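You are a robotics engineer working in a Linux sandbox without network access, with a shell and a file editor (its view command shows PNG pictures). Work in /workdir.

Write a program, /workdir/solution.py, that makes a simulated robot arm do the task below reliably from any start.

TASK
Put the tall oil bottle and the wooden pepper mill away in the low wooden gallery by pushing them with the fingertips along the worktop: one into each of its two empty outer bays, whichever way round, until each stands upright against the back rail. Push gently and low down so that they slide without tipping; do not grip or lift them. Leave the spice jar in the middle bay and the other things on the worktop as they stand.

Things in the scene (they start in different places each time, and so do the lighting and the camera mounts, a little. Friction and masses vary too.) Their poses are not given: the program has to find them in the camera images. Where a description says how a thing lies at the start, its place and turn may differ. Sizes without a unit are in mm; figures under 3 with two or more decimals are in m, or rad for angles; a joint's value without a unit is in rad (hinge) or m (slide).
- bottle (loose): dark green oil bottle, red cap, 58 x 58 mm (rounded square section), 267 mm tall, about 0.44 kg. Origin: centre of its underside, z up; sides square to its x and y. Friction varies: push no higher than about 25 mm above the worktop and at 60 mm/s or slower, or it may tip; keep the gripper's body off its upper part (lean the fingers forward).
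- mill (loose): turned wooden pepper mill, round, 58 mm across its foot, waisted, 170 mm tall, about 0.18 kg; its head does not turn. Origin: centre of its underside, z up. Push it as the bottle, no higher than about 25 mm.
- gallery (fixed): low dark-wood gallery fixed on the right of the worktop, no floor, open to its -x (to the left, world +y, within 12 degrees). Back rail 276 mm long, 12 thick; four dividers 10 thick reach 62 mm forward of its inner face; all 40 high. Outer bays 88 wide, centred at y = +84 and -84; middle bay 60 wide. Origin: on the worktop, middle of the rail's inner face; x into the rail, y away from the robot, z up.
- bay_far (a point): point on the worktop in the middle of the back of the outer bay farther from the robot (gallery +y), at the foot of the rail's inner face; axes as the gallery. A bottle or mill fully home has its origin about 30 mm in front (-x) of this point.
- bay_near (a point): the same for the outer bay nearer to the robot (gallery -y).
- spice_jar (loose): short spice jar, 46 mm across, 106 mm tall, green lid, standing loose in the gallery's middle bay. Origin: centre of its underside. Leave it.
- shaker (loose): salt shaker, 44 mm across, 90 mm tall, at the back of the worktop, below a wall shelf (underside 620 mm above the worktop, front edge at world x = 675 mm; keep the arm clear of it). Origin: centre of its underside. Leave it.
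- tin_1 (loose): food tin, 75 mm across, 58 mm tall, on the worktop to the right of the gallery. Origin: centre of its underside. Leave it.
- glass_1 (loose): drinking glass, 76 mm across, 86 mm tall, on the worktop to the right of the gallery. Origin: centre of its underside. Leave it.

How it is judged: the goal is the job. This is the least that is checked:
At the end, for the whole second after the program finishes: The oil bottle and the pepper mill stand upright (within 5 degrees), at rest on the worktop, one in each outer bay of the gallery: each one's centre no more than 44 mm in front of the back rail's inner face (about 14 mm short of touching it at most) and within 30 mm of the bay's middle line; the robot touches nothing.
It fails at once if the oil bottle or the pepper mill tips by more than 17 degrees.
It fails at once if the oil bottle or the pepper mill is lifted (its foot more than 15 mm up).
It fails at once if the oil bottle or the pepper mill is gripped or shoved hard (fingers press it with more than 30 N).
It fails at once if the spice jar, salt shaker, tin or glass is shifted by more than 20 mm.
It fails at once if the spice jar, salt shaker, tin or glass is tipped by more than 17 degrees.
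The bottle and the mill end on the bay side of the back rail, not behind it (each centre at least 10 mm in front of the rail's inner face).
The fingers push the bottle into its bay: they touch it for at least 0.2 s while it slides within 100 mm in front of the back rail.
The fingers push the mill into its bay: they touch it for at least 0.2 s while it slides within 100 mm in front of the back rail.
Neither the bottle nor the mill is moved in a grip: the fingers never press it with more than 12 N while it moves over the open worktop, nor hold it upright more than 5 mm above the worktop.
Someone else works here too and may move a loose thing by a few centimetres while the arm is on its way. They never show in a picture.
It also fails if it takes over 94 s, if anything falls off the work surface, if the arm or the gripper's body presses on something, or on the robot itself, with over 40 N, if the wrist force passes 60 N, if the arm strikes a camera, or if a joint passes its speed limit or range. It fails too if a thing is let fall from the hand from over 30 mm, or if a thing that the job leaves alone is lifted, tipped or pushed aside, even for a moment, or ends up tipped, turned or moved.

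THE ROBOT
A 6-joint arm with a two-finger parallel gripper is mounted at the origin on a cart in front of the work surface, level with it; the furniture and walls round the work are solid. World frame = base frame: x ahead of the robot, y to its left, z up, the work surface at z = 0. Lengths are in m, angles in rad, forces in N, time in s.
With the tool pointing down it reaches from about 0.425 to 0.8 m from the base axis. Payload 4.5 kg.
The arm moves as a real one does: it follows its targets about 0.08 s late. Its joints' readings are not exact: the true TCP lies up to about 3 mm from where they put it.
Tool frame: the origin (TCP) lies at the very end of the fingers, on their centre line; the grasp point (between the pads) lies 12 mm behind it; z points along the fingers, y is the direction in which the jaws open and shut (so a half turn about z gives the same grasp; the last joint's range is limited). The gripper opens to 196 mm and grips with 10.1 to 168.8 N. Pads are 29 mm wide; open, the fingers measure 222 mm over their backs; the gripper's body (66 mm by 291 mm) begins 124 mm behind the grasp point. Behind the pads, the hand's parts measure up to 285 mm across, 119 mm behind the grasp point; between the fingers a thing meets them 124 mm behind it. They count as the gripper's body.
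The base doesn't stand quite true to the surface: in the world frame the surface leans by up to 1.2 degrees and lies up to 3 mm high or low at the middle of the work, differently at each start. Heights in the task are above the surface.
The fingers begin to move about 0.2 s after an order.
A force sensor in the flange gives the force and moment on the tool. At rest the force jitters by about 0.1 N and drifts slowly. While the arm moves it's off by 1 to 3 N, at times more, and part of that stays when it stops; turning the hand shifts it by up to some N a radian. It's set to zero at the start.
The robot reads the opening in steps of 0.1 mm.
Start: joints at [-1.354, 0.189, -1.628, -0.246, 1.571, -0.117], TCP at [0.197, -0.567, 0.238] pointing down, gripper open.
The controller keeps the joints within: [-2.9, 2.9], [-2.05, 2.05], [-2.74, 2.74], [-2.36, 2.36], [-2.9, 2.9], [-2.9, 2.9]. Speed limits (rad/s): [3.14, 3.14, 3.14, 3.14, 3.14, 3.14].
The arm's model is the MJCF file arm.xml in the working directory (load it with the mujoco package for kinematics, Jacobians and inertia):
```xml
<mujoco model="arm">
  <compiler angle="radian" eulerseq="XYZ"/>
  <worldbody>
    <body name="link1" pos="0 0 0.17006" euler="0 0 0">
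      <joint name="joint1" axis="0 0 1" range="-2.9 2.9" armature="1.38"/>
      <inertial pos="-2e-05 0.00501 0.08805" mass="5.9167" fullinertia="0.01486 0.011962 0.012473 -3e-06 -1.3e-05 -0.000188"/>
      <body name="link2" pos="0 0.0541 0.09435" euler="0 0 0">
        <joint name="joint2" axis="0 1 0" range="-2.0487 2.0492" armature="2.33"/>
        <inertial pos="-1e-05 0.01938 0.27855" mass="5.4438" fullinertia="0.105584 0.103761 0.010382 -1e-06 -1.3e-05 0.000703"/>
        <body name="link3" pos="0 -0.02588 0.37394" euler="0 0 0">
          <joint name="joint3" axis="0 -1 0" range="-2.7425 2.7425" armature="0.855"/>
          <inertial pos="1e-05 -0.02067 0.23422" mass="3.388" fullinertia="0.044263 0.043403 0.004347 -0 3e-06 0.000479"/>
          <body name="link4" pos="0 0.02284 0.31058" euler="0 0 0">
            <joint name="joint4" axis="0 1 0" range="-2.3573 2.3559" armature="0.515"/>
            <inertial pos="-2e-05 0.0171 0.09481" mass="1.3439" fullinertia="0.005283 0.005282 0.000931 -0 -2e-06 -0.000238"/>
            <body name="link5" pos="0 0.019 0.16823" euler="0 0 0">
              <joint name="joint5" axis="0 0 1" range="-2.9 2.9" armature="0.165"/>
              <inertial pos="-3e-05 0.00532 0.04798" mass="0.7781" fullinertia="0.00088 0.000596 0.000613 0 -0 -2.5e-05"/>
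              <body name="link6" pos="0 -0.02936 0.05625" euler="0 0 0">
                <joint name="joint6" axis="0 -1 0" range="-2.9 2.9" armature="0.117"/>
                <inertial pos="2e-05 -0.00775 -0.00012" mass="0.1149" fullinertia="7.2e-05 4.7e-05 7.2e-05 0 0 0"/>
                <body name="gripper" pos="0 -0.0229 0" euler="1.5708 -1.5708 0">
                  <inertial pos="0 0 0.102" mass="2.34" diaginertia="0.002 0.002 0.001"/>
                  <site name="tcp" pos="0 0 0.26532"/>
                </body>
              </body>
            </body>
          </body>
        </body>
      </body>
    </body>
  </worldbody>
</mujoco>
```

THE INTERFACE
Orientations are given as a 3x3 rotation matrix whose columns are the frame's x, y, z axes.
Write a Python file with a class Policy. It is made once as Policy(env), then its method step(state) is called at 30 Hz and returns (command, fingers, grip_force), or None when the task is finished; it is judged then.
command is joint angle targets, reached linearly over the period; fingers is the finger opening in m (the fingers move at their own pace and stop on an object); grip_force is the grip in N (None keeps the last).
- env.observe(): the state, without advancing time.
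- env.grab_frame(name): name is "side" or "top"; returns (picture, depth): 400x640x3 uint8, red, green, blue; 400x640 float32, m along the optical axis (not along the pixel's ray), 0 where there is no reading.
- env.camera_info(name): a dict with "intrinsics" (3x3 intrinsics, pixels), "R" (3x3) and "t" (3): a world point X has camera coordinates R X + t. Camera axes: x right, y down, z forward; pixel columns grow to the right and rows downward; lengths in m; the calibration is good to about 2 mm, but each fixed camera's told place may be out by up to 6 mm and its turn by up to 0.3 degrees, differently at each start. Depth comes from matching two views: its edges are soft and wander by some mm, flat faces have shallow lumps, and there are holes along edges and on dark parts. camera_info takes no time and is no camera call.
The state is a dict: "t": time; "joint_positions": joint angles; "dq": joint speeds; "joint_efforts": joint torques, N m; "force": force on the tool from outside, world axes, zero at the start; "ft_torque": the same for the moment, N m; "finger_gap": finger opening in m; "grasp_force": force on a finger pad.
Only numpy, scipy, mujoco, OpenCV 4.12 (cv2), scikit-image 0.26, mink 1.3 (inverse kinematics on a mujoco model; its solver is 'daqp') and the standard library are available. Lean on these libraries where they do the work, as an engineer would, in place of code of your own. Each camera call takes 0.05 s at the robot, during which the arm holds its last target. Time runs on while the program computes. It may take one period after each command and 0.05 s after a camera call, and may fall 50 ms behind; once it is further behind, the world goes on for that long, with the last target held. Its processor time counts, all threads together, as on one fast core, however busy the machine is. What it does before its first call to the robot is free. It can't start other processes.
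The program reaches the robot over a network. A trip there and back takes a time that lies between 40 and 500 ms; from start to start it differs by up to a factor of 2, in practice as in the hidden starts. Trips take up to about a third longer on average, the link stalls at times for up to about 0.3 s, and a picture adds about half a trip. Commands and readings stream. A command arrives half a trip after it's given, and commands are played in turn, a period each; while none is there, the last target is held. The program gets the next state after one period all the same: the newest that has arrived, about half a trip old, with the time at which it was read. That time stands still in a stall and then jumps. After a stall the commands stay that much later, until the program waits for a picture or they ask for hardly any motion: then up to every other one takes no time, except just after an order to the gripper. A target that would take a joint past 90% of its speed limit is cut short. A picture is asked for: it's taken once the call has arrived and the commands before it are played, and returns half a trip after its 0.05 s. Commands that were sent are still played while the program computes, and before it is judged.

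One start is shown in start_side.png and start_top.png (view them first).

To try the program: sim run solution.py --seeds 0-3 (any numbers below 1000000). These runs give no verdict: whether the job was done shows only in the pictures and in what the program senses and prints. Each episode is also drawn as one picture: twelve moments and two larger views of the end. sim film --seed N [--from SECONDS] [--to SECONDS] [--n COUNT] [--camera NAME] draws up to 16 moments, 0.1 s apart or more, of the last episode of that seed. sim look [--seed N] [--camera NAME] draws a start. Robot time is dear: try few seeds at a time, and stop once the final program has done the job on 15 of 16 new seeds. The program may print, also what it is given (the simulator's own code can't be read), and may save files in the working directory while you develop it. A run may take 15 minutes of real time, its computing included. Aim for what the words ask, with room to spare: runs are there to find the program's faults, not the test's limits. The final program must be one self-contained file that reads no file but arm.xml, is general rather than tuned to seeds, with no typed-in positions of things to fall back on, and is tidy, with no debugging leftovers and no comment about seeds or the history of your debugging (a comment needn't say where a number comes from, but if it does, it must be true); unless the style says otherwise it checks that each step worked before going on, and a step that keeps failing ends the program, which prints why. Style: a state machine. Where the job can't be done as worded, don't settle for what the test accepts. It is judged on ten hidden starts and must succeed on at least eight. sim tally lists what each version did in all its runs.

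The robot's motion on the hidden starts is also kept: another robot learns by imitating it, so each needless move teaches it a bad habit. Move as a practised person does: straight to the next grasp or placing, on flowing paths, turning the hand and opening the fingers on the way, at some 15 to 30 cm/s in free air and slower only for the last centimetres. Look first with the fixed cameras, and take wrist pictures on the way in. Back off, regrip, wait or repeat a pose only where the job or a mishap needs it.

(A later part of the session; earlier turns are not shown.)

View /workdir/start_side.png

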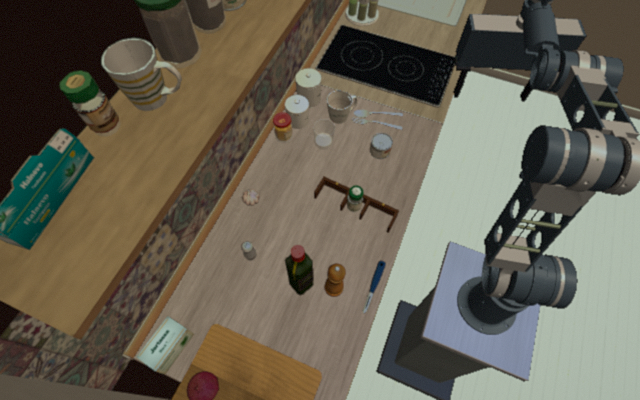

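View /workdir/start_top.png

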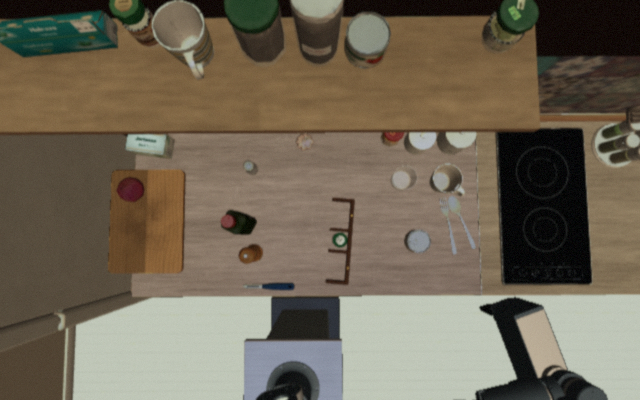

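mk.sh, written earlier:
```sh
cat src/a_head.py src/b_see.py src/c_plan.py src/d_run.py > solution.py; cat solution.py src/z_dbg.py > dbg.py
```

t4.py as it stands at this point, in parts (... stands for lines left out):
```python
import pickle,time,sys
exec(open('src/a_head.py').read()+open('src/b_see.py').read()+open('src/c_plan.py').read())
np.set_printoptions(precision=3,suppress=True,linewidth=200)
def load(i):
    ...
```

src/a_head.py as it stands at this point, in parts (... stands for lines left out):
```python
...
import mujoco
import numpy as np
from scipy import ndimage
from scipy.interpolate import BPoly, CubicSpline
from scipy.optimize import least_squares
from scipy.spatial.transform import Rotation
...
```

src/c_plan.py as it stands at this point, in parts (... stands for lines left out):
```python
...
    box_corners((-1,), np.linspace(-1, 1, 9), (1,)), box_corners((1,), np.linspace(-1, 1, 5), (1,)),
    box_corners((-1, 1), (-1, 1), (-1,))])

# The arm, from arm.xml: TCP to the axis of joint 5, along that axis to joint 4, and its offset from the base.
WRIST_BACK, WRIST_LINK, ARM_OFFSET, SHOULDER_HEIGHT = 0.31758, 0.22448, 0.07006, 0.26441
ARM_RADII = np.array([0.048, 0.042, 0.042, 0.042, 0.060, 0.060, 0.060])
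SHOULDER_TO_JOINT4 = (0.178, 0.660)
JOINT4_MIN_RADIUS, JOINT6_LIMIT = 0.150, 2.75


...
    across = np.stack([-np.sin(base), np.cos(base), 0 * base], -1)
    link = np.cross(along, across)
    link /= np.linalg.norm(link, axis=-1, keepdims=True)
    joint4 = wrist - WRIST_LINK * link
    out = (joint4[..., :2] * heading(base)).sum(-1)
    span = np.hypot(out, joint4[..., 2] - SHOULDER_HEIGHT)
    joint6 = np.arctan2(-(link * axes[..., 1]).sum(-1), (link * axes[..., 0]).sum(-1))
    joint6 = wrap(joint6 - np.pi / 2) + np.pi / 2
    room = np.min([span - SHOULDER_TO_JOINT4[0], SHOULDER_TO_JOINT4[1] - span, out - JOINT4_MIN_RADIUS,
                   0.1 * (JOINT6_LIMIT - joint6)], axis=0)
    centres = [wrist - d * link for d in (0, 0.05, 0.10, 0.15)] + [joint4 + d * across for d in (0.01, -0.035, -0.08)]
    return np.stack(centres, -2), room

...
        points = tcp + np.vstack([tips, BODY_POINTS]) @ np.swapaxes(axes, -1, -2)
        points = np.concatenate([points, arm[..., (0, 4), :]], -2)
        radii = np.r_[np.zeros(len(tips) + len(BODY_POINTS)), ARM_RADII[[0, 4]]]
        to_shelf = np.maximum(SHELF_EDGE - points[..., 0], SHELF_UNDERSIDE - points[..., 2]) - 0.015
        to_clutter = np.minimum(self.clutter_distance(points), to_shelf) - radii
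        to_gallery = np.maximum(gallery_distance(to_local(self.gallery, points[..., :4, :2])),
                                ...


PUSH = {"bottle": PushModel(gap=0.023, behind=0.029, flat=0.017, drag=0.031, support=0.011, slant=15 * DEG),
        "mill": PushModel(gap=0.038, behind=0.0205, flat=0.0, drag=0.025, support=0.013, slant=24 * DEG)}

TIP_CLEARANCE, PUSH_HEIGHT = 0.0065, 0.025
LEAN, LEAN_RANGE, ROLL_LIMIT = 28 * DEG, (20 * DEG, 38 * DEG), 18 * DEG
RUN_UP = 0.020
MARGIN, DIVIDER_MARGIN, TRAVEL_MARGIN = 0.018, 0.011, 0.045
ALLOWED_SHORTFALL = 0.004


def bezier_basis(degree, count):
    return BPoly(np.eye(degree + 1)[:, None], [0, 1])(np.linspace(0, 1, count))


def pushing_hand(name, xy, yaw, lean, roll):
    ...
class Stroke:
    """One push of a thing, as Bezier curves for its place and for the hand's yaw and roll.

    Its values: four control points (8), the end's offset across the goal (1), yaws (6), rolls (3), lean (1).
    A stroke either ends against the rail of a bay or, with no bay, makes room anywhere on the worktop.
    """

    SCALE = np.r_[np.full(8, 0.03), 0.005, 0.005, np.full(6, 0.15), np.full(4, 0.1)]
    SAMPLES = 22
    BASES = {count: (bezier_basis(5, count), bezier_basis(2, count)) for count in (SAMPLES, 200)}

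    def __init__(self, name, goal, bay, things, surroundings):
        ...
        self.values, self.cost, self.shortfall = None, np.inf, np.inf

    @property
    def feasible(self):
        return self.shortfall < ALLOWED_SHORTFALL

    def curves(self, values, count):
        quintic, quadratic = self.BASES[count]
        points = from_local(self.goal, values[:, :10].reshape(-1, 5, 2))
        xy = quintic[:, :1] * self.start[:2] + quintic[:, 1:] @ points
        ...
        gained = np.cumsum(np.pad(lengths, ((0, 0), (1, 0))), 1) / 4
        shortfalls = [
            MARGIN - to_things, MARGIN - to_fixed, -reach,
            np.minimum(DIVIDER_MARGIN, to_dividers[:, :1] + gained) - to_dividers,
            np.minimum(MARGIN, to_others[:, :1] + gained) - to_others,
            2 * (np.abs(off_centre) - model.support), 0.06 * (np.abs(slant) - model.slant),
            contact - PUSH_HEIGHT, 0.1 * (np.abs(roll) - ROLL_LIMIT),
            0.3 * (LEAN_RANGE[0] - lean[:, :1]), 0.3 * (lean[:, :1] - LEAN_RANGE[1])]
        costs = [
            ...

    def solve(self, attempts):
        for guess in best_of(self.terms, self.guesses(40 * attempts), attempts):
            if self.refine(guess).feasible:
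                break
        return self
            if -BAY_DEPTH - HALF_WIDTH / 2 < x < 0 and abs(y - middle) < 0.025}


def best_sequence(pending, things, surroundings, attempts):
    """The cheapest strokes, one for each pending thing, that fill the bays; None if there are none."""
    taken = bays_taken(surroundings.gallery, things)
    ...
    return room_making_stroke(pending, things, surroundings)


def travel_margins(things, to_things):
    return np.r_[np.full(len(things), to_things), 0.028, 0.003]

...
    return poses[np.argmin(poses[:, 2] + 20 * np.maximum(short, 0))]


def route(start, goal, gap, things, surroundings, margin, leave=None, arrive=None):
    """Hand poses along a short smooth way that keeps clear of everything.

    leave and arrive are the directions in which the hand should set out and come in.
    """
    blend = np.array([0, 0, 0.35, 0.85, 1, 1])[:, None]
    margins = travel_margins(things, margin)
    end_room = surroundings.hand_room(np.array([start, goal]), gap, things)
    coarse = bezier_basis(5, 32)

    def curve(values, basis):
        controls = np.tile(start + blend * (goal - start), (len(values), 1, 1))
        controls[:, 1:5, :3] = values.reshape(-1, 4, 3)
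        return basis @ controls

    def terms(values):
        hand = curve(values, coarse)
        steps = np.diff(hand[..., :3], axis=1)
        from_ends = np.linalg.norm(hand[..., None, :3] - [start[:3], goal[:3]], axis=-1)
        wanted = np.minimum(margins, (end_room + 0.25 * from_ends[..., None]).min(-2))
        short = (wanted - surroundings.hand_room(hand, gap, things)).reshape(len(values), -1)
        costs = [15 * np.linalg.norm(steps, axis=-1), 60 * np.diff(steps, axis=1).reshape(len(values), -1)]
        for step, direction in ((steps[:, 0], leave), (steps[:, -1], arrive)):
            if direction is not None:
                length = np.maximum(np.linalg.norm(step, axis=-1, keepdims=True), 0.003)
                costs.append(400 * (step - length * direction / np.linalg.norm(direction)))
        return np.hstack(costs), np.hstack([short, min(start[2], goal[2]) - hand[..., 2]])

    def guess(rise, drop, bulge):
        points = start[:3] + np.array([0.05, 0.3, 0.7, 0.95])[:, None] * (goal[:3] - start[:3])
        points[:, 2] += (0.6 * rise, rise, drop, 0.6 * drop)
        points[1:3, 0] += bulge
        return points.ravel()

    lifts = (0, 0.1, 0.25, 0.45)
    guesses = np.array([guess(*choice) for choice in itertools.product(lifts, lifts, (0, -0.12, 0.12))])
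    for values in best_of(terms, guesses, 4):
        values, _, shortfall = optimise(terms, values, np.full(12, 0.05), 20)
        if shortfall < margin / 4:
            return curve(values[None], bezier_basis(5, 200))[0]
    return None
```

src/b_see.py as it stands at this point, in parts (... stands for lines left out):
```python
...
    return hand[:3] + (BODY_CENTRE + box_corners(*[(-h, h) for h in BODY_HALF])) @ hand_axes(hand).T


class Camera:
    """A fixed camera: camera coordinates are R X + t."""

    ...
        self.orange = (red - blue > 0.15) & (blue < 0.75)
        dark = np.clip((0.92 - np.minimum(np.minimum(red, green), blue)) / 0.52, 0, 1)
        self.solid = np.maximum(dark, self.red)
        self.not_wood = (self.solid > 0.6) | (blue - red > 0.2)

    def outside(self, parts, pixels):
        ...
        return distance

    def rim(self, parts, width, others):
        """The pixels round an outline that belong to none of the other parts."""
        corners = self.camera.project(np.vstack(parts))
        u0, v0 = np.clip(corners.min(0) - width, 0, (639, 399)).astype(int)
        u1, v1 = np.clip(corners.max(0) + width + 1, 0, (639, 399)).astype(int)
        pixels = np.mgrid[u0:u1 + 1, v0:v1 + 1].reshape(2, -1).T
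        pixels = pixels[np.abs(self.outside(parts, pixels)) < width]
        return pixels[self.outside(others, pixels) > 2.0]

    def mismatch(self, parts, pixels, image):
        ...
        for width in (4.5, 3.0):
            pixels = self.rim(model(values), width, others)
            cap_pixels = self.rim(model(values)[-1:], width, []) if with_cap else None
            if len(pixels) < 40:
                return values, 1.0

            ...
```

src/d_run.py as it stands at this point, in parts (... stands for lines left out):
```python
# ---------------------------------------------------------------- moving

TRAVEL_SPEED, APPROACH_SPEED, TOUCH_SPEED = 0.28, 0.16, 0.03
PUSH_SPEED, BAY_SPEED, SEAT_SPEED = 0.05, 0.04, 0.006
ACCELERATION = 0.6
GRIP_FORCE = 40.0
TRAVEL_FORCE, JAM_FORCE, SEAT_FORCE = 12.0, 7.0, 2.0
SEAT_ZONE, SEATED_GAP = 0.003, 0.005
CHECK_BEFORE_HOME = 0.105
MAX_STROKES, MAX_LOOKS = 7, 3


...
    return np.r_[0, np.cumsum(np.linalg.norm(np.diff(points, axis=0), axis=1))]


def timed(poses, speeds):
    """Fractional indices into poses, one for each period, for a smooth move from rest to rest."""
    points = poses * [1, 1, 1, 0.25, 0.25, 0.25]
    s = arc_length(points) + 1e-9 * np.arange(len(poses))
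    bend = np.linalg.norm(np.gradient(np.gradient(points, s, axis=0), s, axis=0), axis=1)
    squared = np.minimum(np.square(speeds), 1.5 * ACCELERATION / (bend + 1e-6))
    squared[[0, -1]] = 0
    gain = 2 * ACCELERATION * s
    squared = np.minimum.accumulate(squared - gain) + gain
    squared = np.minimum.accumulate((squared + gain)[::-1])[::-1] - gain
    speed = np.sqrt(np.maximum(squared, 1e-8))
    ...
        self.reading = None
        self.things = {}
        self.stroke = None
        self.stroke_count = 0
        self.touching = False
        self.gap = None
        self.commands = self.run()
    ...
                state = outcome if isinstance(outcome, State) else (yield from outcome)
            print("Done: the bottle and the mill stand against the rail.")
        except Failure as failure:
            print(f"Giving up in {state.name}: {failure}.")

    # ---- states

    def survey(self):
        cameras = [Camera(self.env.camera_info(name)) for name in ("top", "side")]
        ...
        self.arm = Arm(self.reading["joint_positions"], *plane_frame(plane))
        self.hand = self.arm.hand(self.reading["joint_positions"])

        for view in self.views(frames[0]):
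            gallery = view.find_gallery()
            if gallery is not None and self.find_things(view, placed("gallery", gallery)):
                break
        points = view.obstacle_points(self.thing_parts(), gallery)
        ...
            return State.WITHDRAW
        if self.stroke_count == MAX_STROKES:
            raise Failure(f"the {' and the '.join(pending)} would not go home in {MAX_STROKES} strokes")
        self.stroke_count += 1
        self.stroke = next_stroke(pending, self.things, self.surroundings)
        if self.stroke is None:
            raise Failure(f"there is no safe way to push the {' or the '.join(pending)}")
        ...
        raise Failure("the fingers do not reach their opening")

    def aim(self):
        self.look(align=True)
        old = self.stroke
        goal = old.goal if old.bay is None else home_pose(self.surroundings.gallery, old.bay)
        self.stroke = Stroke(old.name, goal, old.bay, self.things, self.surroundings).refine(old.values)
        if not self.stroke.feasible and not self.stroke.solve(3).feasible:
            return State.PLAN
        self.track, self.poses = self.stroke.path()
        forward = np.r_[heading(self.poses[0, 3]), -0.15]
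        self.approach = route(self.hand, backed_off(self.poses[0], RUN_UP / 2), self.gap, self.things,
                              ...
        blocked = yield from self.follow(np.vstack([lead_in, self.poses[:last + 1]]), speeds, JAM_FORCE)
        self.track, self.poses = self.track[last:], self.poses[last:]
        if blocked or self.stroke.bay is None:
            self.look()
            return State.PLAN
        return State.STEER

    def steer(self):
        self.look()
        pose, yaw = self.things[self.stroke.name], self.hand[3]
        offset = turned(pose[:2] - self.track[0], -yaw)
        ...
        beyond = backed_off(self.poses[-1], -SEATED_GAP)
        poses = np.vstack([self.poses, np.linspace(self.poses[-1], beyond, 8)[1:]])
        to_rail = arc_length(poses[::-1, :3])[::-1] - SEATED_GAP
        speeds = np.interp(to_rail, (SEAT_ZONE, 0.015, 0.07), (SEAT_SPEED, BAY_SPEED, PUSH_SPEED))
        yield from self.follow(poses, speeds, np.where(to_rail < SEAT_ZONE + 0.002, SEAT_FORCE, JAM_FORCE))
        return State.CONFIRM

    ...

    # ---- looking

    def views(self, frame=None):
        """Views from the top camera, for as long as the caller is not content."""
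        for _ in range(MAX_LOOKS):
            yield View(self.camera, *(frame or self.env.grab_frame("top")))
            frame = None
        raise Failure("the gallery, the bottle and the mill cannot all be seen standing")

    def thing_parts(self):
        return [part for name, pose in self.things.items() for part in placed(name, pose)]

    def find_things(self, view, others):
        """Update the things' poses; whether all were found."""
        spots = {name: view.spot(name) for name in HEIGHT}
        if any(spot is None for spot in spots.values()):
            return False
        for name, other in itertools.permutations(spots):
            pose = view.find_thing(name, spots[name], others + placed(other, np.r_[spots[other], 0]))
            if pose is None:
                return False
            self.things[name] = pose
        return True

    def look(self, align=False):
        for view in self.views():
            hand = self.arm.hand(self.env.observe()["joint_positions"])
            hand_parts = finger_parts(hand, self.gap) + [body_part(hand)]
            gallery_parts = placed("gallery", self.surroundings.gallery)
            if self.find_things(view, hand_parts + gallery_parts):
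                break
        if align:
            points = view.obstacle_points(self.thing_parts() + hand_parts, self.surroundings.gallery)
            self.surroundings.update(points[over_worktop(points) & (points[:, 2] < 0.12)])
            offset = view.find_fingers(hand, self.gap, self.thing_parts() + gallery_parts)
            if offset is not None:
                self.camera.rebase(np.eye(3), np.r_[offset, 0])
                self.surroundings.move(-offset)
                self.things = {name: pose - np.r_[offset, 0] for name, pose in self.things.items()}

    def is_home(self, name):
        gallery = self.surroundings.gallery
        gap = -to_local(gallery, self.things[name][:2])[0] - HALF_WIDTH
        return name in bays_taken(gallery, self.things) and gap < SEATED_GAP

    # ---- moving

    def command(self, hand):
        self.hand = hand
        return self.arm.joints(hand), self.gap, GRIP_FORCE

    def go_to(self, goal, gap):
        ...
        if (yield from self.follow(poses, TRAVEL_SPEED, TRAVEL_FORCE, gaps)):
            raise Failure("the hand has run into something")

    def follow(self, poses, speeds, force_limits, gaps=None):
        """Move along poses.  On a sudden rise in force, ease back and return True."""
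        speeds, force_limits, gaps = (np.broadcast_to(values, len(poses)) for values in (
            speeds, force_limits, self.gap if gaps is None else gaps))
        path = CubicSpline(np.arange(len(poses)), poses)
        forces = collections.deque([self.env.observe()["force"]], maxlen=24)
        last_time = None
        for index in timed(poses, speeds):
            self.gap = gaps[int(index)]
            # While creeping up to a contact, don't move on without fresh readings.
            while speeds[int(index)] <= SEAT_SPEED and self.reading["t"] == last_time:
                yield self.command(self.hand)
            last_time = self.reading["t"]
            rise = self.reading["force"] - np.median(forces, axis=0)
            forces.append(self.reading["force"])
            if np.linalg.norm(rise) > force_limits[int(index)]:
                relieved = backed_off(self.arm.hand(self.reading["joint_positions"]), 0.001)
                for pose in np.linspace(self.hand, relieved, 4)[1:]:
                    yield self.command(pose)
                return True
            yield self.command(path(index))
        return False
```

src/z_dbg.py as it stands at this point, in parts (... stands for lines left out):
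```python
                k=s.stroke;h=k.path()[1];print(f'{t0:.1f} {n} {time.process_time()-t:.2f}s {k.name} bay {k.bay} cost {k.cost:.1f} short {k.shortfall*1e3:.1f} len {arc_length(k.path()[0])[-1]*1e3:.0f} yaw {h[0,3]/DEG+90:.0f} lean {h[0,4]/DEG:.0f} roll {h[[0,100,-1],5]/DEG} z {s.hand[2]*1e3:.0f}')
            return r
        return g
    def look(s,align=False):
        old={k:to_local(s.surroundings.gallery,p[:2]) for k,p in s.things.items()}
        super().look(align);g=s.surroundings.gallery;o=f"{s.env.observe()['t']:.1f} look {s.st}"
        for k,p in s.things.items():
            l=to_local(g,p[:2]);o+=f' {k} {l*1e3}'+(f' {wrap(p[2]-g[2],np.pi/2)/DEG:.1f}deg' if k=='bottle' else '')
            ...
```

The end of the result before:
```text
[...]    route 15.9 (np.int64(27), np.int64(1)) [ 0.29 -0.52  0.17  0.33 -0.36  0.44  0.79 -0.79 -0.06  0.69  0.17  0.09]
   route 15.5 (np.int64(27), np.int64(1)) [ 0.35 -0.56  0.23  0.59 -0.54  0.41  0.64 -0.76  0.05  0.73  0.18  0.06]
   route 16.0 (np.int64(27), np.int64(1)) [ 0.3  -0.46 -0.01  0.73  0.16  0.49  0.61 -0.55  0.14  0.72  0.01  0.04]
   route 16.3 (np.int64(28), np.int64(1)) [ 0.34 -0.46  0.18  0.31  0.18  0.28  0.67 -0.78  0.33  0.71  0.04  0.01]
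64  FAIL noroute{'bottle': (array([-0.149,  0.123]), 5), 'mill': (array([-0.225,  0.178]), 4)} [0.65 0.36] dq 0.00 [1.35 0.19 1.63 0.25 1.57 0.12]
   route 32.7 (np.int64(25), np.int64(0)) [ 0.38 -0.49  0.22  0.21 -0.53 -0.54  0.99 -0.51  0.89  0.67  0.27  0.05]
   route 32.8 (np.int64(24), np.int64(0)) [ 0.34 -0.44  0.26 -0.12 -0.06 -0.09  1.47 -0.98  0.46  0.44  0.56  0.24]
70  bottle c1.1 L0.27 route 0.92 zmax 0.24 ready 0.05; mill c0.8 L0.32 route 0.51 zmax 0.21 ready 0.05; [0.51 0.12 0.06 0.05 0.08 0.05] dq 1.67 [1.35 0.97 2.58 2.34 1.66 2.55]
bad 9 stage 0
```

```bash
cd /workdir; export OMP_NUM_THREADS=1 OPENBLAS_NUM_THREADS=1; python - <<'E'
def sub(f,*pairs):
    s=open(f).read()
    for a,b in zip(pairs[::2],pairs[1::2]):
        assert a in s,a
        s=s.replace(a,b)
    open(f,'w').write(s)
sub('src/a_head.py',"BPoly, CubicSpline","BSpline, CubicSpline")
s=open('src/c_plan.py').read()
a=s.index("def route(")
s=s[:a]+'''def route(start, goal, gap, things, surroundings, margin, leave=None, arrive=None):
    """Hand poses along a short smooth way that keeps clear of everything, or None.

    leave and arrive are the directions in which the hand should set out and come in.
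    """
    blend = np.array([0, 0.03, 0.2, 0.45, 0.7, 0.9, 1, 1])[:, None]
    margins = travel_margins(things, margin)
    end_room = surroundings.hand_room(np.array([start, goal]), gap, things)
    coarse = spline_basis(len(blend), 3, 36)

    def curve(values, basis):
        controls = np.tile(start + blend * (goal - start), (len(values), 1, 1))
        controls[:, 1:-1, :3] = values.reshape(len(values), -1, 3)
        return basis @ controls

    def terms(values):
        hand = curve(values, coarse)
        steps = np.diff(hand[..., :3], axis=1)
        lengths = np.linalg.norm(steps, axis=-1)
        from_ends = np.linalg.norm(hand[..., None, :3] - [start[:3], goal[:3]], axis=-1)
        wanted = np.minimum(margins, (end_room + 0.25 * from_ends[..., None]).min(-2))
        short = (wanted - surroundings.hand_room(hand, gap, things)).reshape(len(values), -1)
        costs = [15 * lengths, 80 * np.diff(steps, axis=1).reshape(len(values), -1)]
        for i, direction in ((0, leave), (-1, arrive)):
            if direction is not None:
                along = np.maximum(lengths[:, [i]], 0.003) * direction / np.linalg.norm(direction)
                costs.append(400 * (steps[:, i] - along))
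        return np.hstack(costs), np.hstack([short, min(start[2], goal[2]) - hand[..., 2]])

    # First guesses run straight from the start, through two scattered corners, to the goal.
    rng, count = np.random.default_rng(0), 80
    spread = np.linspace(0, 1, count)[:, None] ** 0.3
    first = start[:3] + 0.2 * (goal - start)[:3] + spread * rng.uniform((-0.1, 0, 0), (0.1, 0.1, 0.3), (count, 3))
    second = goal[:3] + spread * rng.uniform((-0.2, -0.05, 0), (0.08, 0.12, 0.35), (count, 3))
    guesses = np.hstack([(start[:3] + first) / 2, first, (2 * first + second) / 3, (first + 2 * second) / 3,
                         second, (second + 2 * goal[:3]) / 3])
    best = (None, np.inf, np.inf)
    for values in best_of(terms, guesses, 8):
        found = optimise(terms, values, np.full(len(values), 0.05), 20)
        best = min(best, found, key=lambda result: result[2])
        if best[2] < 0.2 * margin:
            break
    return curve(best[0][None], spline_basis(len(blend), 3, 200))[0] if best[2] < 0.35 * margin else None


'''
a=s.index("def best_sequence(");b=s.index("def travel_margins")
s=s[:a]+'''def best_sequence(pending, things, surroundings, attempts, tolerance):
    """The first of the cheapest strokes, one for each pending thing, that fill the bays; or None."""
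    taken = bays_taken(surroundings.gallery, things)

    def stroke(name, bay, scene):
        return Stroke(name, home_pose(surroundings.gallery, bay), bay, scene, surroundings).solve(attempts)

    firsts = [stroke(name, bay, things) for name in pending for bay in (0, 1)
              if all((other == name) == (its_bay == bay) for other, its_bay in taken.items())]
    best, best_cost = None, np.inf
    for first in sorted(firsts, key=lambda s: s.cost):
        if first.shortfall < tolerance and first.cost < best_cost:
            strokes = [first] + [stroke(name, 1 - first.bay, {**things, first.name: first.goal})
                                 for name in pending if name != first.name]
            cost = sum(s.cost for s in strokes)
            if cost < best_cost and strokes[-1].shortfall < tolerance:
                best, best_cost = first, cost
    return best


def room_making_stroke(pending, things, surroundings):
    """A short straight stroke after which the bays can be filled, or None."""
    strokes = []
    for name, length in itertools.product(pending, (0.04, 0.10)):
        pose = things[name]
        for yaw in np.arange(0, 360, 90 if PUSH[name].flat else 30) * DEG + pose[2]:
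            yaw = wrap(yaw + np.pi / 2) - np.pi / 2
            goal = np.r_[pose[:2] + length * heading(yaw), yaw]
            if abs(yaw + np.pi / 2) < 115 * DEG:
                strokes.append(Stroke(name, goal, None, things, surroundings).solve(1))
    for stroke in sorted((s for s in strokes if s.shortfall < TOLERABLE), key=lambda s: s.cost)[:20]:
        xy, hand = stroke.path()
        after = {**things, stroke.name: np.r_[xy[-1], hand[-1, 3]]}
        if best_sequence(pending, after, surroundings, 1, COMFORTABLE):
            return stroke
    return None


def next_stroke(pending, things, surroundings):
    return (best_sequence(pending, things, surroundings, 1, COMFORTABLE)
            or best_sequence(pending, things, surroundings, 4, TOLERABLE)
            or room_making_stroke(pending, things, surroundings))


'''+s[b:]
open('src/c_plan.py','w').write(s)
sub('src/c_plan.py',
'''def bezier_basis(degree, count):
    return BPoly(np.eye(degree + 1)[:, None], [0, 1])(np.linspace(0, 1, count))
''','''def spline_basis(controls, degree, samples):
    """The matrix that turns control points into samples of a clamped spline."""
    knots = np.pad(np.linspace(0, 1, controls - degree + 1), degree, mode="edge")
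    return BSpline(knots, np.eye(controls), degree)(np.linspace(0, 1, samples))
''',
"(bezier_basis(5, count), bezier_basis(2, count))","(spline_basis(6, 5, count), spline_basis(3, 2, count))",
"ALLOWED_SHORTFALL = 0.004","COMFORTABLE, TOLERABLE = 0.004, 0.008    # by how much a stroke may fall short of its margins",
'''    @property
    def feasible(self):
        return self.shortfall < ALLOWED_SHORTFALL

''','',
"if self.refine(guess).feasible:","if self.refine(guess).shortfall < COMFORTABLE:",
"np.minimum(DIVIDER_MARGIN, to_dividers[:, :1] + gained) - to_dividers,","1.5 * (np.minimum(DIVIDER_MARGIN, to_dividers[:, :1] + gained) - to_dividers),",
"contact - PUSH_HEIGHT,","2 * (contact - PUSH_HEIGHT),",
"behind=0.0205","behind=0.018",
"np.maximum(SHELF_EDGE - points[..., 0], SHELF_UNDERSIDE - points[..., 2]) - 0.015","np.maximum(SHELF_EDGE - 0.01 - points[..., 0], SHELF_UNDERSIDE - points[..., 2])",
'''# The arm, from arm.xml: TCP to the axis of joint 5, along that axis to joint 4, and its offset from the base.
WRIST_BACK, WRIST_LINK, ARM_OFFSET, SHOULDER_HEIGHT = 0.31758, 0.22448, 0.07006, 0.26441
''','''# The arm's lengths, as in arm.xml.
WRIST_BACK, WRIST_LINK = 0.31758, 0.22448    # TCP to the axis of joint 5; along that axis to joint 4
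ARM_OFFSET, SHOULDER_HEIGHT = 0.07006, 0.26441
UPPER_ARM, FOREARM = 0.37394, 0.31058
''',
"JOINT4_MIN_RADIUS, JOINT6_LIMIT = 0.150, 2.75","JOINT4_MIN_RADIUS, JOINT4_LIMIT, JOINT6_LIMIT = 0.150, 2.22, 2.75",
"joint4 = wrist - WRIST_LINK * link\n    out = (joint4[..., :2] * heading(base)).sum(-1)\n    span = np.hypot(out, joint4[..., 2] - SHOULDER_HEIGHT)\n",
'''hinge = wrist - WRIST_LINK * link
    out, up = (hinge[..., :2] * heading(base)).sum(-1), hinge[..., 2] - SHOULDER_HEIGHT
    span = np.hypot(out, up)
    forearm_pitch = np.arctan2(out, up) + np.arccos(
        np.clip((FOREARM ** 2 + span ** 2 - UPPER_ARM ** 2) / (2 * FOREARM * span), -1, 1))
    joint4 = np.arccos(link[..., 2]) - forearm_pitch
''',
"0.1 * (JOINT6_LIMIT - joint6)]","0.1 * (JOINT4_LIMIT - np.abs(joint4)), 0.1 * (JOINT6_LIMIT - joint6)]",
"[joint4 + d * across","[hinge + d * across",
"Its values: four control points (8), the end's offset across the goal (1), yaws (6), rolls (3), lean (1).","Its values: five control points in the goal's frame (10), yaws (6), rolls (3) and the lean (1).",
)
sub('src/b_see.py',
"        self.not_wood =","        self.overhead = cv2.dilate((self.points[..., 2] > 0.29).astype(np.uint8), np.ones((7, 7), np.uint8)) > 0\n        self.not_wood =",
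'''        return pixels[self.outside(others, pixels) > 2.0]''','''        return pixels[(self.outside(others, pixels) > 2.0) & ~self.overhead[pixels[:, 1], pixels[:, 0]]]''',
'that belong to none of the other parts."""','that belong neither to the other parts nor to the arm."""',
"if len(pixels) < 40:","if len(pixels) < 100:",
)
s=open('src/d_run.py').read()
a=s.index("def timed(");b=s.index("    bend =")
s=s[:a]+'''def timed(poses, speeds):
    """Fractional indices into poses, one for each period, for a smooth move from rest to rest.

    speeds are the TCP's limits; turns count as travel too, at 0.3 m a radian.
    """
    points = poses * [1, 1, 1, 0.3, 0.3, 0.3]
    s = arc_length(points) + 1e-9 * np.arange(len(poses))
    speeds = np.minimum(speeds * np.gradient(s) / (np.gradient(arc_length(poses[:, :3])) + 1e-9), TRAVEL_SPEED)
'''+s[b:]
a=s.index("    def thing_parts(");b=s.index("    def is_home")
s=s[:a]+'''    def thing_parts(self):
        return [part for name, pose in self.things.items() for part in placed(name, pose)]

    def find_things(self, view, others):
        """Update the poses of the things in view, and return their names.  A hidden thing keeps its pose."""
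        spots = {name: spot for name in HEIGHT if (spot := view.spot(name)) is not None}
        found = set()
        for name, spot in spots.items():
            beside = [part for other in spots if other != name for part in placed(other, np.r_[spots[other], 0])]
            pose = view.find_thing(name, spot, others + beside)
            if pose is not None:
                self.things[name] = pose
                found.add(name)
        return found

    def look(self, needed):
        """Find the things anew; returns the view and the hand's pose in it."""
        for view in self.views(f"the {' and the '.join(needed)}"):
            hand = self.arm.hand(self.env.observe()["joint_positions"])
            others = hand_parts(hand, self.gap) + placed("gallery", self.surroundings.gallery)
            if self.find_things(view, others) >= set(needed):
                return view, hand

    def align_camera(self, view, hand):
        """Shift the camera, and all it has shown, so that it sees the fingers where they are."""
        offset = view.find_fingers(hand, self.gap, self.thing_parts() + placed("gallery", self.surroundings.gallery))
        if offset is not None:
            self.camera.rebase(np.eye(3), np.r_[offset, 0])
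            self.surroundings.move(-offset)
            self.things = {name: pose - np.r_[offset, 0] for name, pose in self.things.items()}

    def gap_to_rail(self, name):
        return -to_local(self.surroundings.gallery, self.things[name][:2])[0] - HALF_WIDTH

    def in_bay(self, name):
        return name in bays_taken(self.surroundings.gallery, self.things)

    def is_home(self, name):
        return self.in_bay(name) and self.gap_to_rail(name) < SEATED_GAP

'''+s[s.index("    # ---- moving\n"):]
a=s.index("    def follow(")
s=s[:a]+'''    def follow(self, poses, speeds, force_limits, gaps=None):
        """Move along poses.  On a sudden rise in the wrist's or the pads' force, ease back and return True."""
        speeds = np.broadcast_to(speeds, len(poses))
        force_limits = np.broadcast_to(force_limits, (len(poses), 2))
        gaps = np.broadcast_to(self.gap if gaps is None else gaps, len(poses))
        path = CubicSpline(np.arange(len(poses)), poses)
        recent = collections.deque(maxlen=24)
        last_time = None
        for index in timed(poses, speeds):
            self.gap = gaps[int(index)]
            # While creeping up to a contact, don't move on without fresh readings.
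            while speeds[int(index)] <= SEAT_SPEED and self.reading["t"] == last_time:
                yield self.command(self.hand)
            last_time = self.reading["t"]
            recent.append(np.r_[self.reading["force"], self.reading["grasp_force"]])
            rise = recent[-1] - np.median(recent, axis=0)
            if ([np.linalg.norm(rise[:3]), rise[3]] > force_limits[int(index)]).any():
                relieved = backed_off(self.arm.hand(self.reading["joint_positions"]), 0.0005)
                for pose in np.linspace(self.hand, relieved, 3)[1:]:
                    yield self.command(pose)
                return True
            yield self.command(path(index))
        return False
'''
open('src/d_run.py','w').write(s)
sub('src/b_see.py','''class Camera:''','''def hand_parts(hand, gap):
    return finger_parts(hand, gap) + [body_part(hand)]


class Camera:''')
sub('src/d_run.py',
"TRAVEL_FORCE, JAM_FORCE, SEAT_FORCE = 12.0, 7.0, 2.0","# Rises in force (at the wrist, on a pad) that end a move.\nTRAVEL_FORCE, JAM_FORCE, SEAT_FORCE = (12.0, 6.0), (8.0, 3.5), (3.0, 0.6)",
"0.05, 0.04, 0.006","0.05, 0.04, 0.005",
"MAX_STROKES, MAX_LOOKS = 7, 3","MAX_STROKES, MAX_SEATINGS, MAX_LOOKS = 6, 3, 3",
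"self.stroke_count = 0\n","self.stroke_count = self.seat_count = 0\n",
'''        self.stroke_count += 1
''','''        self.stroke_count, self.seat_count = self.stroke_count + 1, 0
''',
'''{failure}.")
''','''{failure}.")
            if self.touching:
                yield from self.follow(np.linspace(self.hand, backed_off(self.hand, 0.01, 0.01)), PUSH_SPEED, JAM_FORCE)
''',
'''self.views(frames[0]):
            gallery = view.find_gallery()
            if gallery is not None and self.find_things(view, placed("gallery", gallery)):''','''self.views("the gallery, the bottle and the mill", frames[0]):
            gallery = view.find_gallery()
            if gallery is not None and self.find_things(view, placed("gallery", gallery)) == set(HEIGHT):''',
'''        self.look(align=True)
        old = self.stroke
''','''        old = self.stroke
        view, hand = self.look([old.name])
        points = view.obstacle_points(self.thing_parts() + hand_parts(hand, self.gap), self.surroundings.gallery)
        self.surroundings.update(points[over_worktop(points) & (points[:, 2] < 0.12)])
        self.align_camera(view, hand)
''',
"if not self.stroke.feasible and not self.stroke.solve(3).feasible:","if self.stroke.shortfall > COMFORTABLE and self.stroke.solve(3).shortfall > TOLERABLE:",
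"            self.look()\n            return State.PLAN","            self.look([self.stroke.name])\n            return State.PLAN",
"        self.look()\n        pose, yaw","        self.look([self.stroke.name])\n        pose, yaw",
"(SEAT_ZONE, 0.015, 0.07)","(SEAT_ZONE, 0.013, 0.07)",
"        yield from self.follow(poses, speeds, np.where(to_rail < SEAT_ZONE + 0.002, SEAT_FORCE, JAM_FORCE))","        self.seat_count += 1\n        yield from self.follow(poses, speeds, np.where(to_rail[:, None] < 2 * SEAT_ZONE, SEAT_FORCE, JAM_FORCE))",
'''        self.look()
        if not self.is_home(self.stroke.name):
            print(f"The {self.stroke.name} is not at the rail yet.")
        return State.PLAN
''','''        name = self.stroke.name
        self.look([name])
        if self.is_home(name) or not self.in_bay(name):
            return State.PLAN
        if self.seat_count == MAX_SEATINGS:
            raise Failure(f"the {name} sticks {1000 * self.gap_to_rail(name):.0f} mm short of the rail")
        advance = self.gap_to_rail(name) * heading(self.surroundings.gallery[2])
        self.poses = np.linspace(self.hand, self.hand + np.r_[advance, np.zeros(4)])
        return State.SEAT
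''',
"        self.look()\n        return State.DONE","        self.look(list(self.things))\n        return State.DONE",
"def views(self, frame=None):","def views(self, sought, frame=None):",
'raise Failure("the gallery, the bottle and the mill cannot all be seen standing")','raise Failure(f"{MAX_LOOKS} pictures did not show {sought} standing on the worktop")',
)
sub('src/z_dbg.py',"def look(s,align=False):","def look(s,n):","super().look(align);","r=super().look(n);","        print(o)\n","        print(o);return r\n")
E
sh mk.sh; python t5.py 0 24 > l0 & for s in 1 2 3; do python t5.py $s 72 > l$s & done; wait; cat l0 l1 l2 l3 | cut -c1-250
```

```text
0  bottle c0.4 L0.16 route 0.68 zmax 0.24 ready 0.08; mill c0.8 L0.34 route 0.65 zmax 0.23 ready 0.05; [0.6  0.12 0.1  0.03 0.09 0.1 ] dq 1.00 [1.35 0.84 2.64 2.19 1.64 2.29]
1  bottle c1.0 L0.31 route 1.04 zmax 0.33 ready 0.06; mill c0.8 L0.33 route 0.55 zmax 0.12 ready 0.05; [0.59 0.12 0.1  0.04 0.15 0.12] dq 1.58 [1.35 0.79 2.64 1.98 1.59 2.23]
2  bottle c0.2 L0.18 route 0.93 zmax 0.24 ready 0.05; mill c0.3 L0.22 route 0.53 zmax 0.19 ready 0.05; [0.35 0.14 0.12 0.04 0.16 0.13] dq 1.01 [1.35 0.73 2.44 1.24 1.57 2.09]
3  mill c0.3 L0.18 route 0.77 zmax 0.24 ready 0.05; bottle c1.3 L0.42 route 0.77 zmax 0.15 ready 0.05; [0.47 0.08 0.09 0.13 0.17 0.13] dq 1.76 [1.35 1.24 2.65 1.76 1.57 2.58]
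4  mill c0.5 L0.21 route 0.94 zmax 0.24 ready 0.05; bottle c1.2 L0.38 route 0.56 zmax 0.21 ready 0.05; [0.48 0.14 0.12 0.06 0.15 0.09] dq 1.18 [1.35 0.94 2.34 1.51 1.57 2.63]
5  bottle c0.3 L0.18 route 0.79 zmax 0.26 ready 0.13; mill c0.8 L0.34 route 0.59 zmax 0.21 ready 0.05; [0.57 0.13 0.13 0.04 0.15 0.14] dq 0.93 [1.35 0.58 2.64 1.57 1.57 2.41]
6  mill c0.2 L0.18 route 0.73 zmax 0.25 ready 0.11; bottle c1.4 L0.44 route 0.56 zmax 0.11 ready 0.05; [0.61 0.13 0.08 0.06 0.14 0.08] dq 1.11 [1.35 0.68 2.64 1.73 1.57 2.08]
7  mill c1.0 L0.27 route 1.00 zmax 0.34 ready 0.05; bottle c0.2 L0.16 route 0.46 zmax 0.12 ready 0.05; [0.57 0.09 0.12 0.06 0.16 0.12] dq 1.44 [1.35 0.89 2.31 1.24 1.57 1.93]
8  bottle c1.1 L0.32 route 0.98 zmax 0.30 ready 0.06; mill c1.2 L0.41 route 0.65 zmax 0.22 ready 0.05; [0.53 0.11 0.12 0.04 0.1  0.12] dq 1.39 [1.35 0.73 2.66 1.87 1.57 2.48]
9  bottle c3.0 L0.19 route 0.92 zmax 0.25 ready 0.06; mill c0.6 L0.29 route 0.51 zmax 0.22 ready 0.06; [0.54 0.11 0.14 0.07 0.1  0.11] dq 1.51 [1.35 0.74 2.65 1.99 1.57 2.57]
10  mill c1.0 L0.35 route 0.98 zmax 0.25 ready 0.05; bottle c1.4 L0.43 route 0.66 zmax 0.25 ready 0.05; [0.57 0.07 0.11 0.05 0.09 0.09] dq 1.53 [1.35 0.78 2.61 1.74 1.57 2.5 ]
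11  bottle c2.2 L0.42 route 1.14 zmax 0.34 ready 0.06; mill c0.8 L0.34 route 0.49 zmax 0.13 ready 0.05; [0.6  0.1  0.12 0.04 0.15 0.14] dq 1.43 [1.35 0.95 2.65 1.43 1.57 2.77]
12  bottle c0.7 L0.25 route 0.91 zmax 0.31 ready 0.09; mill c1.0 L0.37 route 0.60 zmax 0.13 ready 0.05; [0.68 0.13 0.09 0.05 0.1  0.18] dq 1.53 [1.35 1.   2.65 1.62 1.61 2.47]
13  mill c0.6 L0.26 route 0.97 zmax 0.25 ready 0.06; bottle c0.8 L0.34 route 0.64 zmax 0.19 ready 0.05; [0.51 0.07 0.08 0.04 0.16 0.13] dq 0.87 [1.35 0.78 2.36 1.32 1.57 2.1 ]
14  bottle c0.7 L0.32 route 1.10 zmax 0.34 ready 0.05; mill c0.6 L0.26 route 0.54 zmax 0.11 ready 0.05; [0.67 0.11 0.12 0.1  0.17 0.1 ] dq 1.73 [1.35 1.16 2.65 1.58 1.57 2.49]
15  mill c0.6 L0.27 route 0.95 zmax 0.25 ready 0.06; bottle c1.2 L0.39 route 0.79 zmax 0.22 ready 0.05; [0.58 0.07 0.12 0.08 0.09 0.12] dq 1.04 [1.35 0.78 2.64 1.7  1.57 1.96]
16  mill c0.2 L0.16 route 0.87 zmax 0.25 ready 0.06; bottle c0.7 L0.32 route 0.65 zmax 0.23 ready 0.05; [0.54 0.07 0.08 0.1  0.17 0.11] dq 1.08 [1.35 0.61 2.65 1.47 1.57 2.33]
17  bottle c0.4 L0.14 route 0.86 zmax 0.34 ready 0.10; mill c1.2 L0.40 route 0.60 zmax 0.22 ready 0.05; [0.62 0.13 0.08 0.06 0.12 0.11] dq 1.23 [1.35 0.66 2.65 1.68 1.57 2.39]
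18  bottle c2.1 L0.37 route 0.84 zmax 0.29 ready 0.14; mill c1.1 L0.39 route 0.60 zmax 0.20 ready 0.05; [0.54 0.14 0.14 0.04 0.1  0.07] dq 1.51 [1.35 0.89 2.64 2.22 1.7  2.39]
19  mill c0.4 L0.23 route 1.03 zmax 0.25 ready 0.08; bottle c0.5 L0.26 route 0.69 zmax 0.23 ready 0.05; [0.45 0.1  0.13 0.07 0.15 0.1 ] dq 1.15 [1.35 1.03 2.37 1.19 1.57 2.25]
20  mill c0.4 L0.23 route 0.86 zmax 0.25 ready 0.06; bottle c0.5 L0.24 route 0.46 zmax 0.12 ready 0.05; [0.62 0.12 0.13 0.18 0.18 0.12] dq 1.54 [1.35 0.7  2.65 1.64 1.58 2.28]
21  bottle c1.9 L0.14 route 0.93 zmax 0.25 ready 0.06; mill c0.3 L0.21 route 0.47 zmax 0.16 ready 0.05; [0.54 0.13 0.13 0.04 0.17 0.13] dq 1.55 [1.35 0.81 2.32 1.23 1.57 2.23]
22  bottle c0.5 L0.14 route 0.99 zmax 0.36 ready 0.06; mill c0.1 L0.09 route 0.31 zmax 0.10 ready 0.05; [0.55 0.11 0.1  0.05 0.17 0.14] dq 1.83 [1.35 0.74 2.65 1.96 1.6  2.65]
23  mill c1.0 L0.34 route 1.07 zmax 0.34 ready 0.05; bottle c0.5 L0.25 route 0.43 zmax 0.11 ready 0.05; [0.61 0.14 0.12 0.07 0.17 0.11] dq 0.95 [1.35 0.84 2.36 1.34 1.57 2.46]
bad 0 stage 0
14  STAGE mill c0.1 L0.04 route 0.60 zmax 0.24 ready 0.19; bottle c5.0 L0.37 route 0.57 zmax 0.22 ready 0.06; mill c0.1 L0.12 route 0.37 zmax 0.09 ready 0.05; [6.72 0.08 0.07 0.62 0.29 0.15 0.08 0.17 0.13] dq 1.43 [1.35 1.07 2.66 2.08 1.81 2.81]
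44  STAGE bottle c0.2 L0.10 route 0.98 zmax 0.35 ready 0.05; mill c2.0 L0.16 route 0.15 zmax 0.06 ready 0.06; bottle c0.2 L0.15 route 0.33 zmax 0.07 ready 0.05; [6.31 0.1  0.09 0.59 0.08 0.12 0.08 0.08 0.11] dq 1.15 [1.35 0.59 2.65 1.6  1.57 2.61]
45  STAGE mill c0.1 L0.10 route 0.89 zmax 0.24 ready 0.05; bottle c1.5 L0.31 route 0.37 zmax 0.06 ready 0.06; mill c0.0 L0.06 route 0.22 zmax 0.06 ready 0.05; [6.26 0.1  0.13 0.45 0.13 0.08 0.04 0.1  0.09] dq 1.17 [1.35 0.91 2.47 1.43 1.57 2.75]
bad 0 stage 3
35  STAGE mill c0.2 L0.04 route 0.85 zmax 0.32 ready 0.13; bottle c0.9 L0.19 route 0.22 zmax 0.16 ready 0.16; mill c0.9 L0.37 route 0.48 zmax 0.11 ready 0.05; [10.35  0.13  0.08  0.54  0.17  0.07  0.04  0.14  0.12] dq 1.30 [1.35 0.81 2.65 2.22 1.57 2
49  STAGE mill c13.5 L0.04 route 0.85 zmax 0.24 ready 0.06; bottle c2.4 L0.42 route 0.36 zmax 0.08 ready 0.05; mill c0.5 L0.27 route 0.43 zmax 0.15 ready 0.05; [6.94 0.09 0.1  0.44 0.12 0.1  0.04 0.09 0.11] dq 1.13 [1.35 0.67 2.65 1.87 1.57 2.82]
58  STAGE bottle c0.1 L0.10 route 0.74 zmax 0.24 ready 0.11; mill c1.1 L0.40 route 0.42 zmax 0.13 ready 0.05; bottle c0.6 L0.20 route 0.52 zmax 0.11 ready 0.06; [7.6  0.09 0.06 0.56 0.14 0.08 0.15 0.14 0.1 ] dq 1.50 [1.35 1.27 2.44 1.59 1.58 2.66]
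bad 0 stage 3
0  FAIL noplan{'bottle': (array([-0.15 , -0.184]), -7), 'mill': (array([-0.138, -0.029]), 11)} [8.22] dq 0.00 [1.35 0.19 1.63 0.25 1.57 0.12]
1  STAGE mill c0.2 L0.10 route 0.86 zmax 0.25 ready 0.06; bottle c1.9 L0.15 route 0.24 zmax 0.08 ready 0.05; mill c0.2 L0.15 route 0.33 zmax 0.06 ready 0.06; [7.61 0.08 0.09 0.65 0.12 0.09 0.13 0.14 0.09] dq 1.51 [1.35 0.65 2.65 1.88 1.57 2.46]
14  STAGE mill c1.1 L0.08 route 0.70 zmax 0.24 ready 0.13; bottle c2.1 L0.34 route 0.60 zmax 0.21 ready 0.06; mill c0.3 L0.11 route 0.46 zmax 0.12 ready 0.08; [8.9  0.18 0.09 0.67 0.57 0.17 0.12 0.28 0.08] dq 1.74 [1.35 1.04 2.65 2.22 1.78 2.8 ]
21  FAIL noplan{'bottle': (array([-0.151, -0.187]), -11), 'mill': (array([-0.25 ,  0.005]), 9)} [12.58] dq 0.00 [1.35 0.19 1.63 0.25 1.57 0.12]
38  mill c1.5 L0.22 route 0.87 zmax 0.24 ready 0.06; bottle c1.0 L0.17 route 0.72 zmax 0.25 ready 0.06; [0.55 0.08 0.11 0.15 0.34 0.07] dq 3.20 [1.35 1.35 2.65 1.56 1.66 2.82]
64  mill c6.2 L0.39 route 1.01 zmax 0.24 ready 0.06; FAIL the planned path leaves the arm's reach{'bottle': (array([-0.149,  0.123]), 5), 'mill': (array([-0.225,  0.178]), 4)} [2.84 0.17 0.08] dq 1.73 [1.35 1.28 2.1  0.7  1.57 2.81]
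bad 3 stage 2
```

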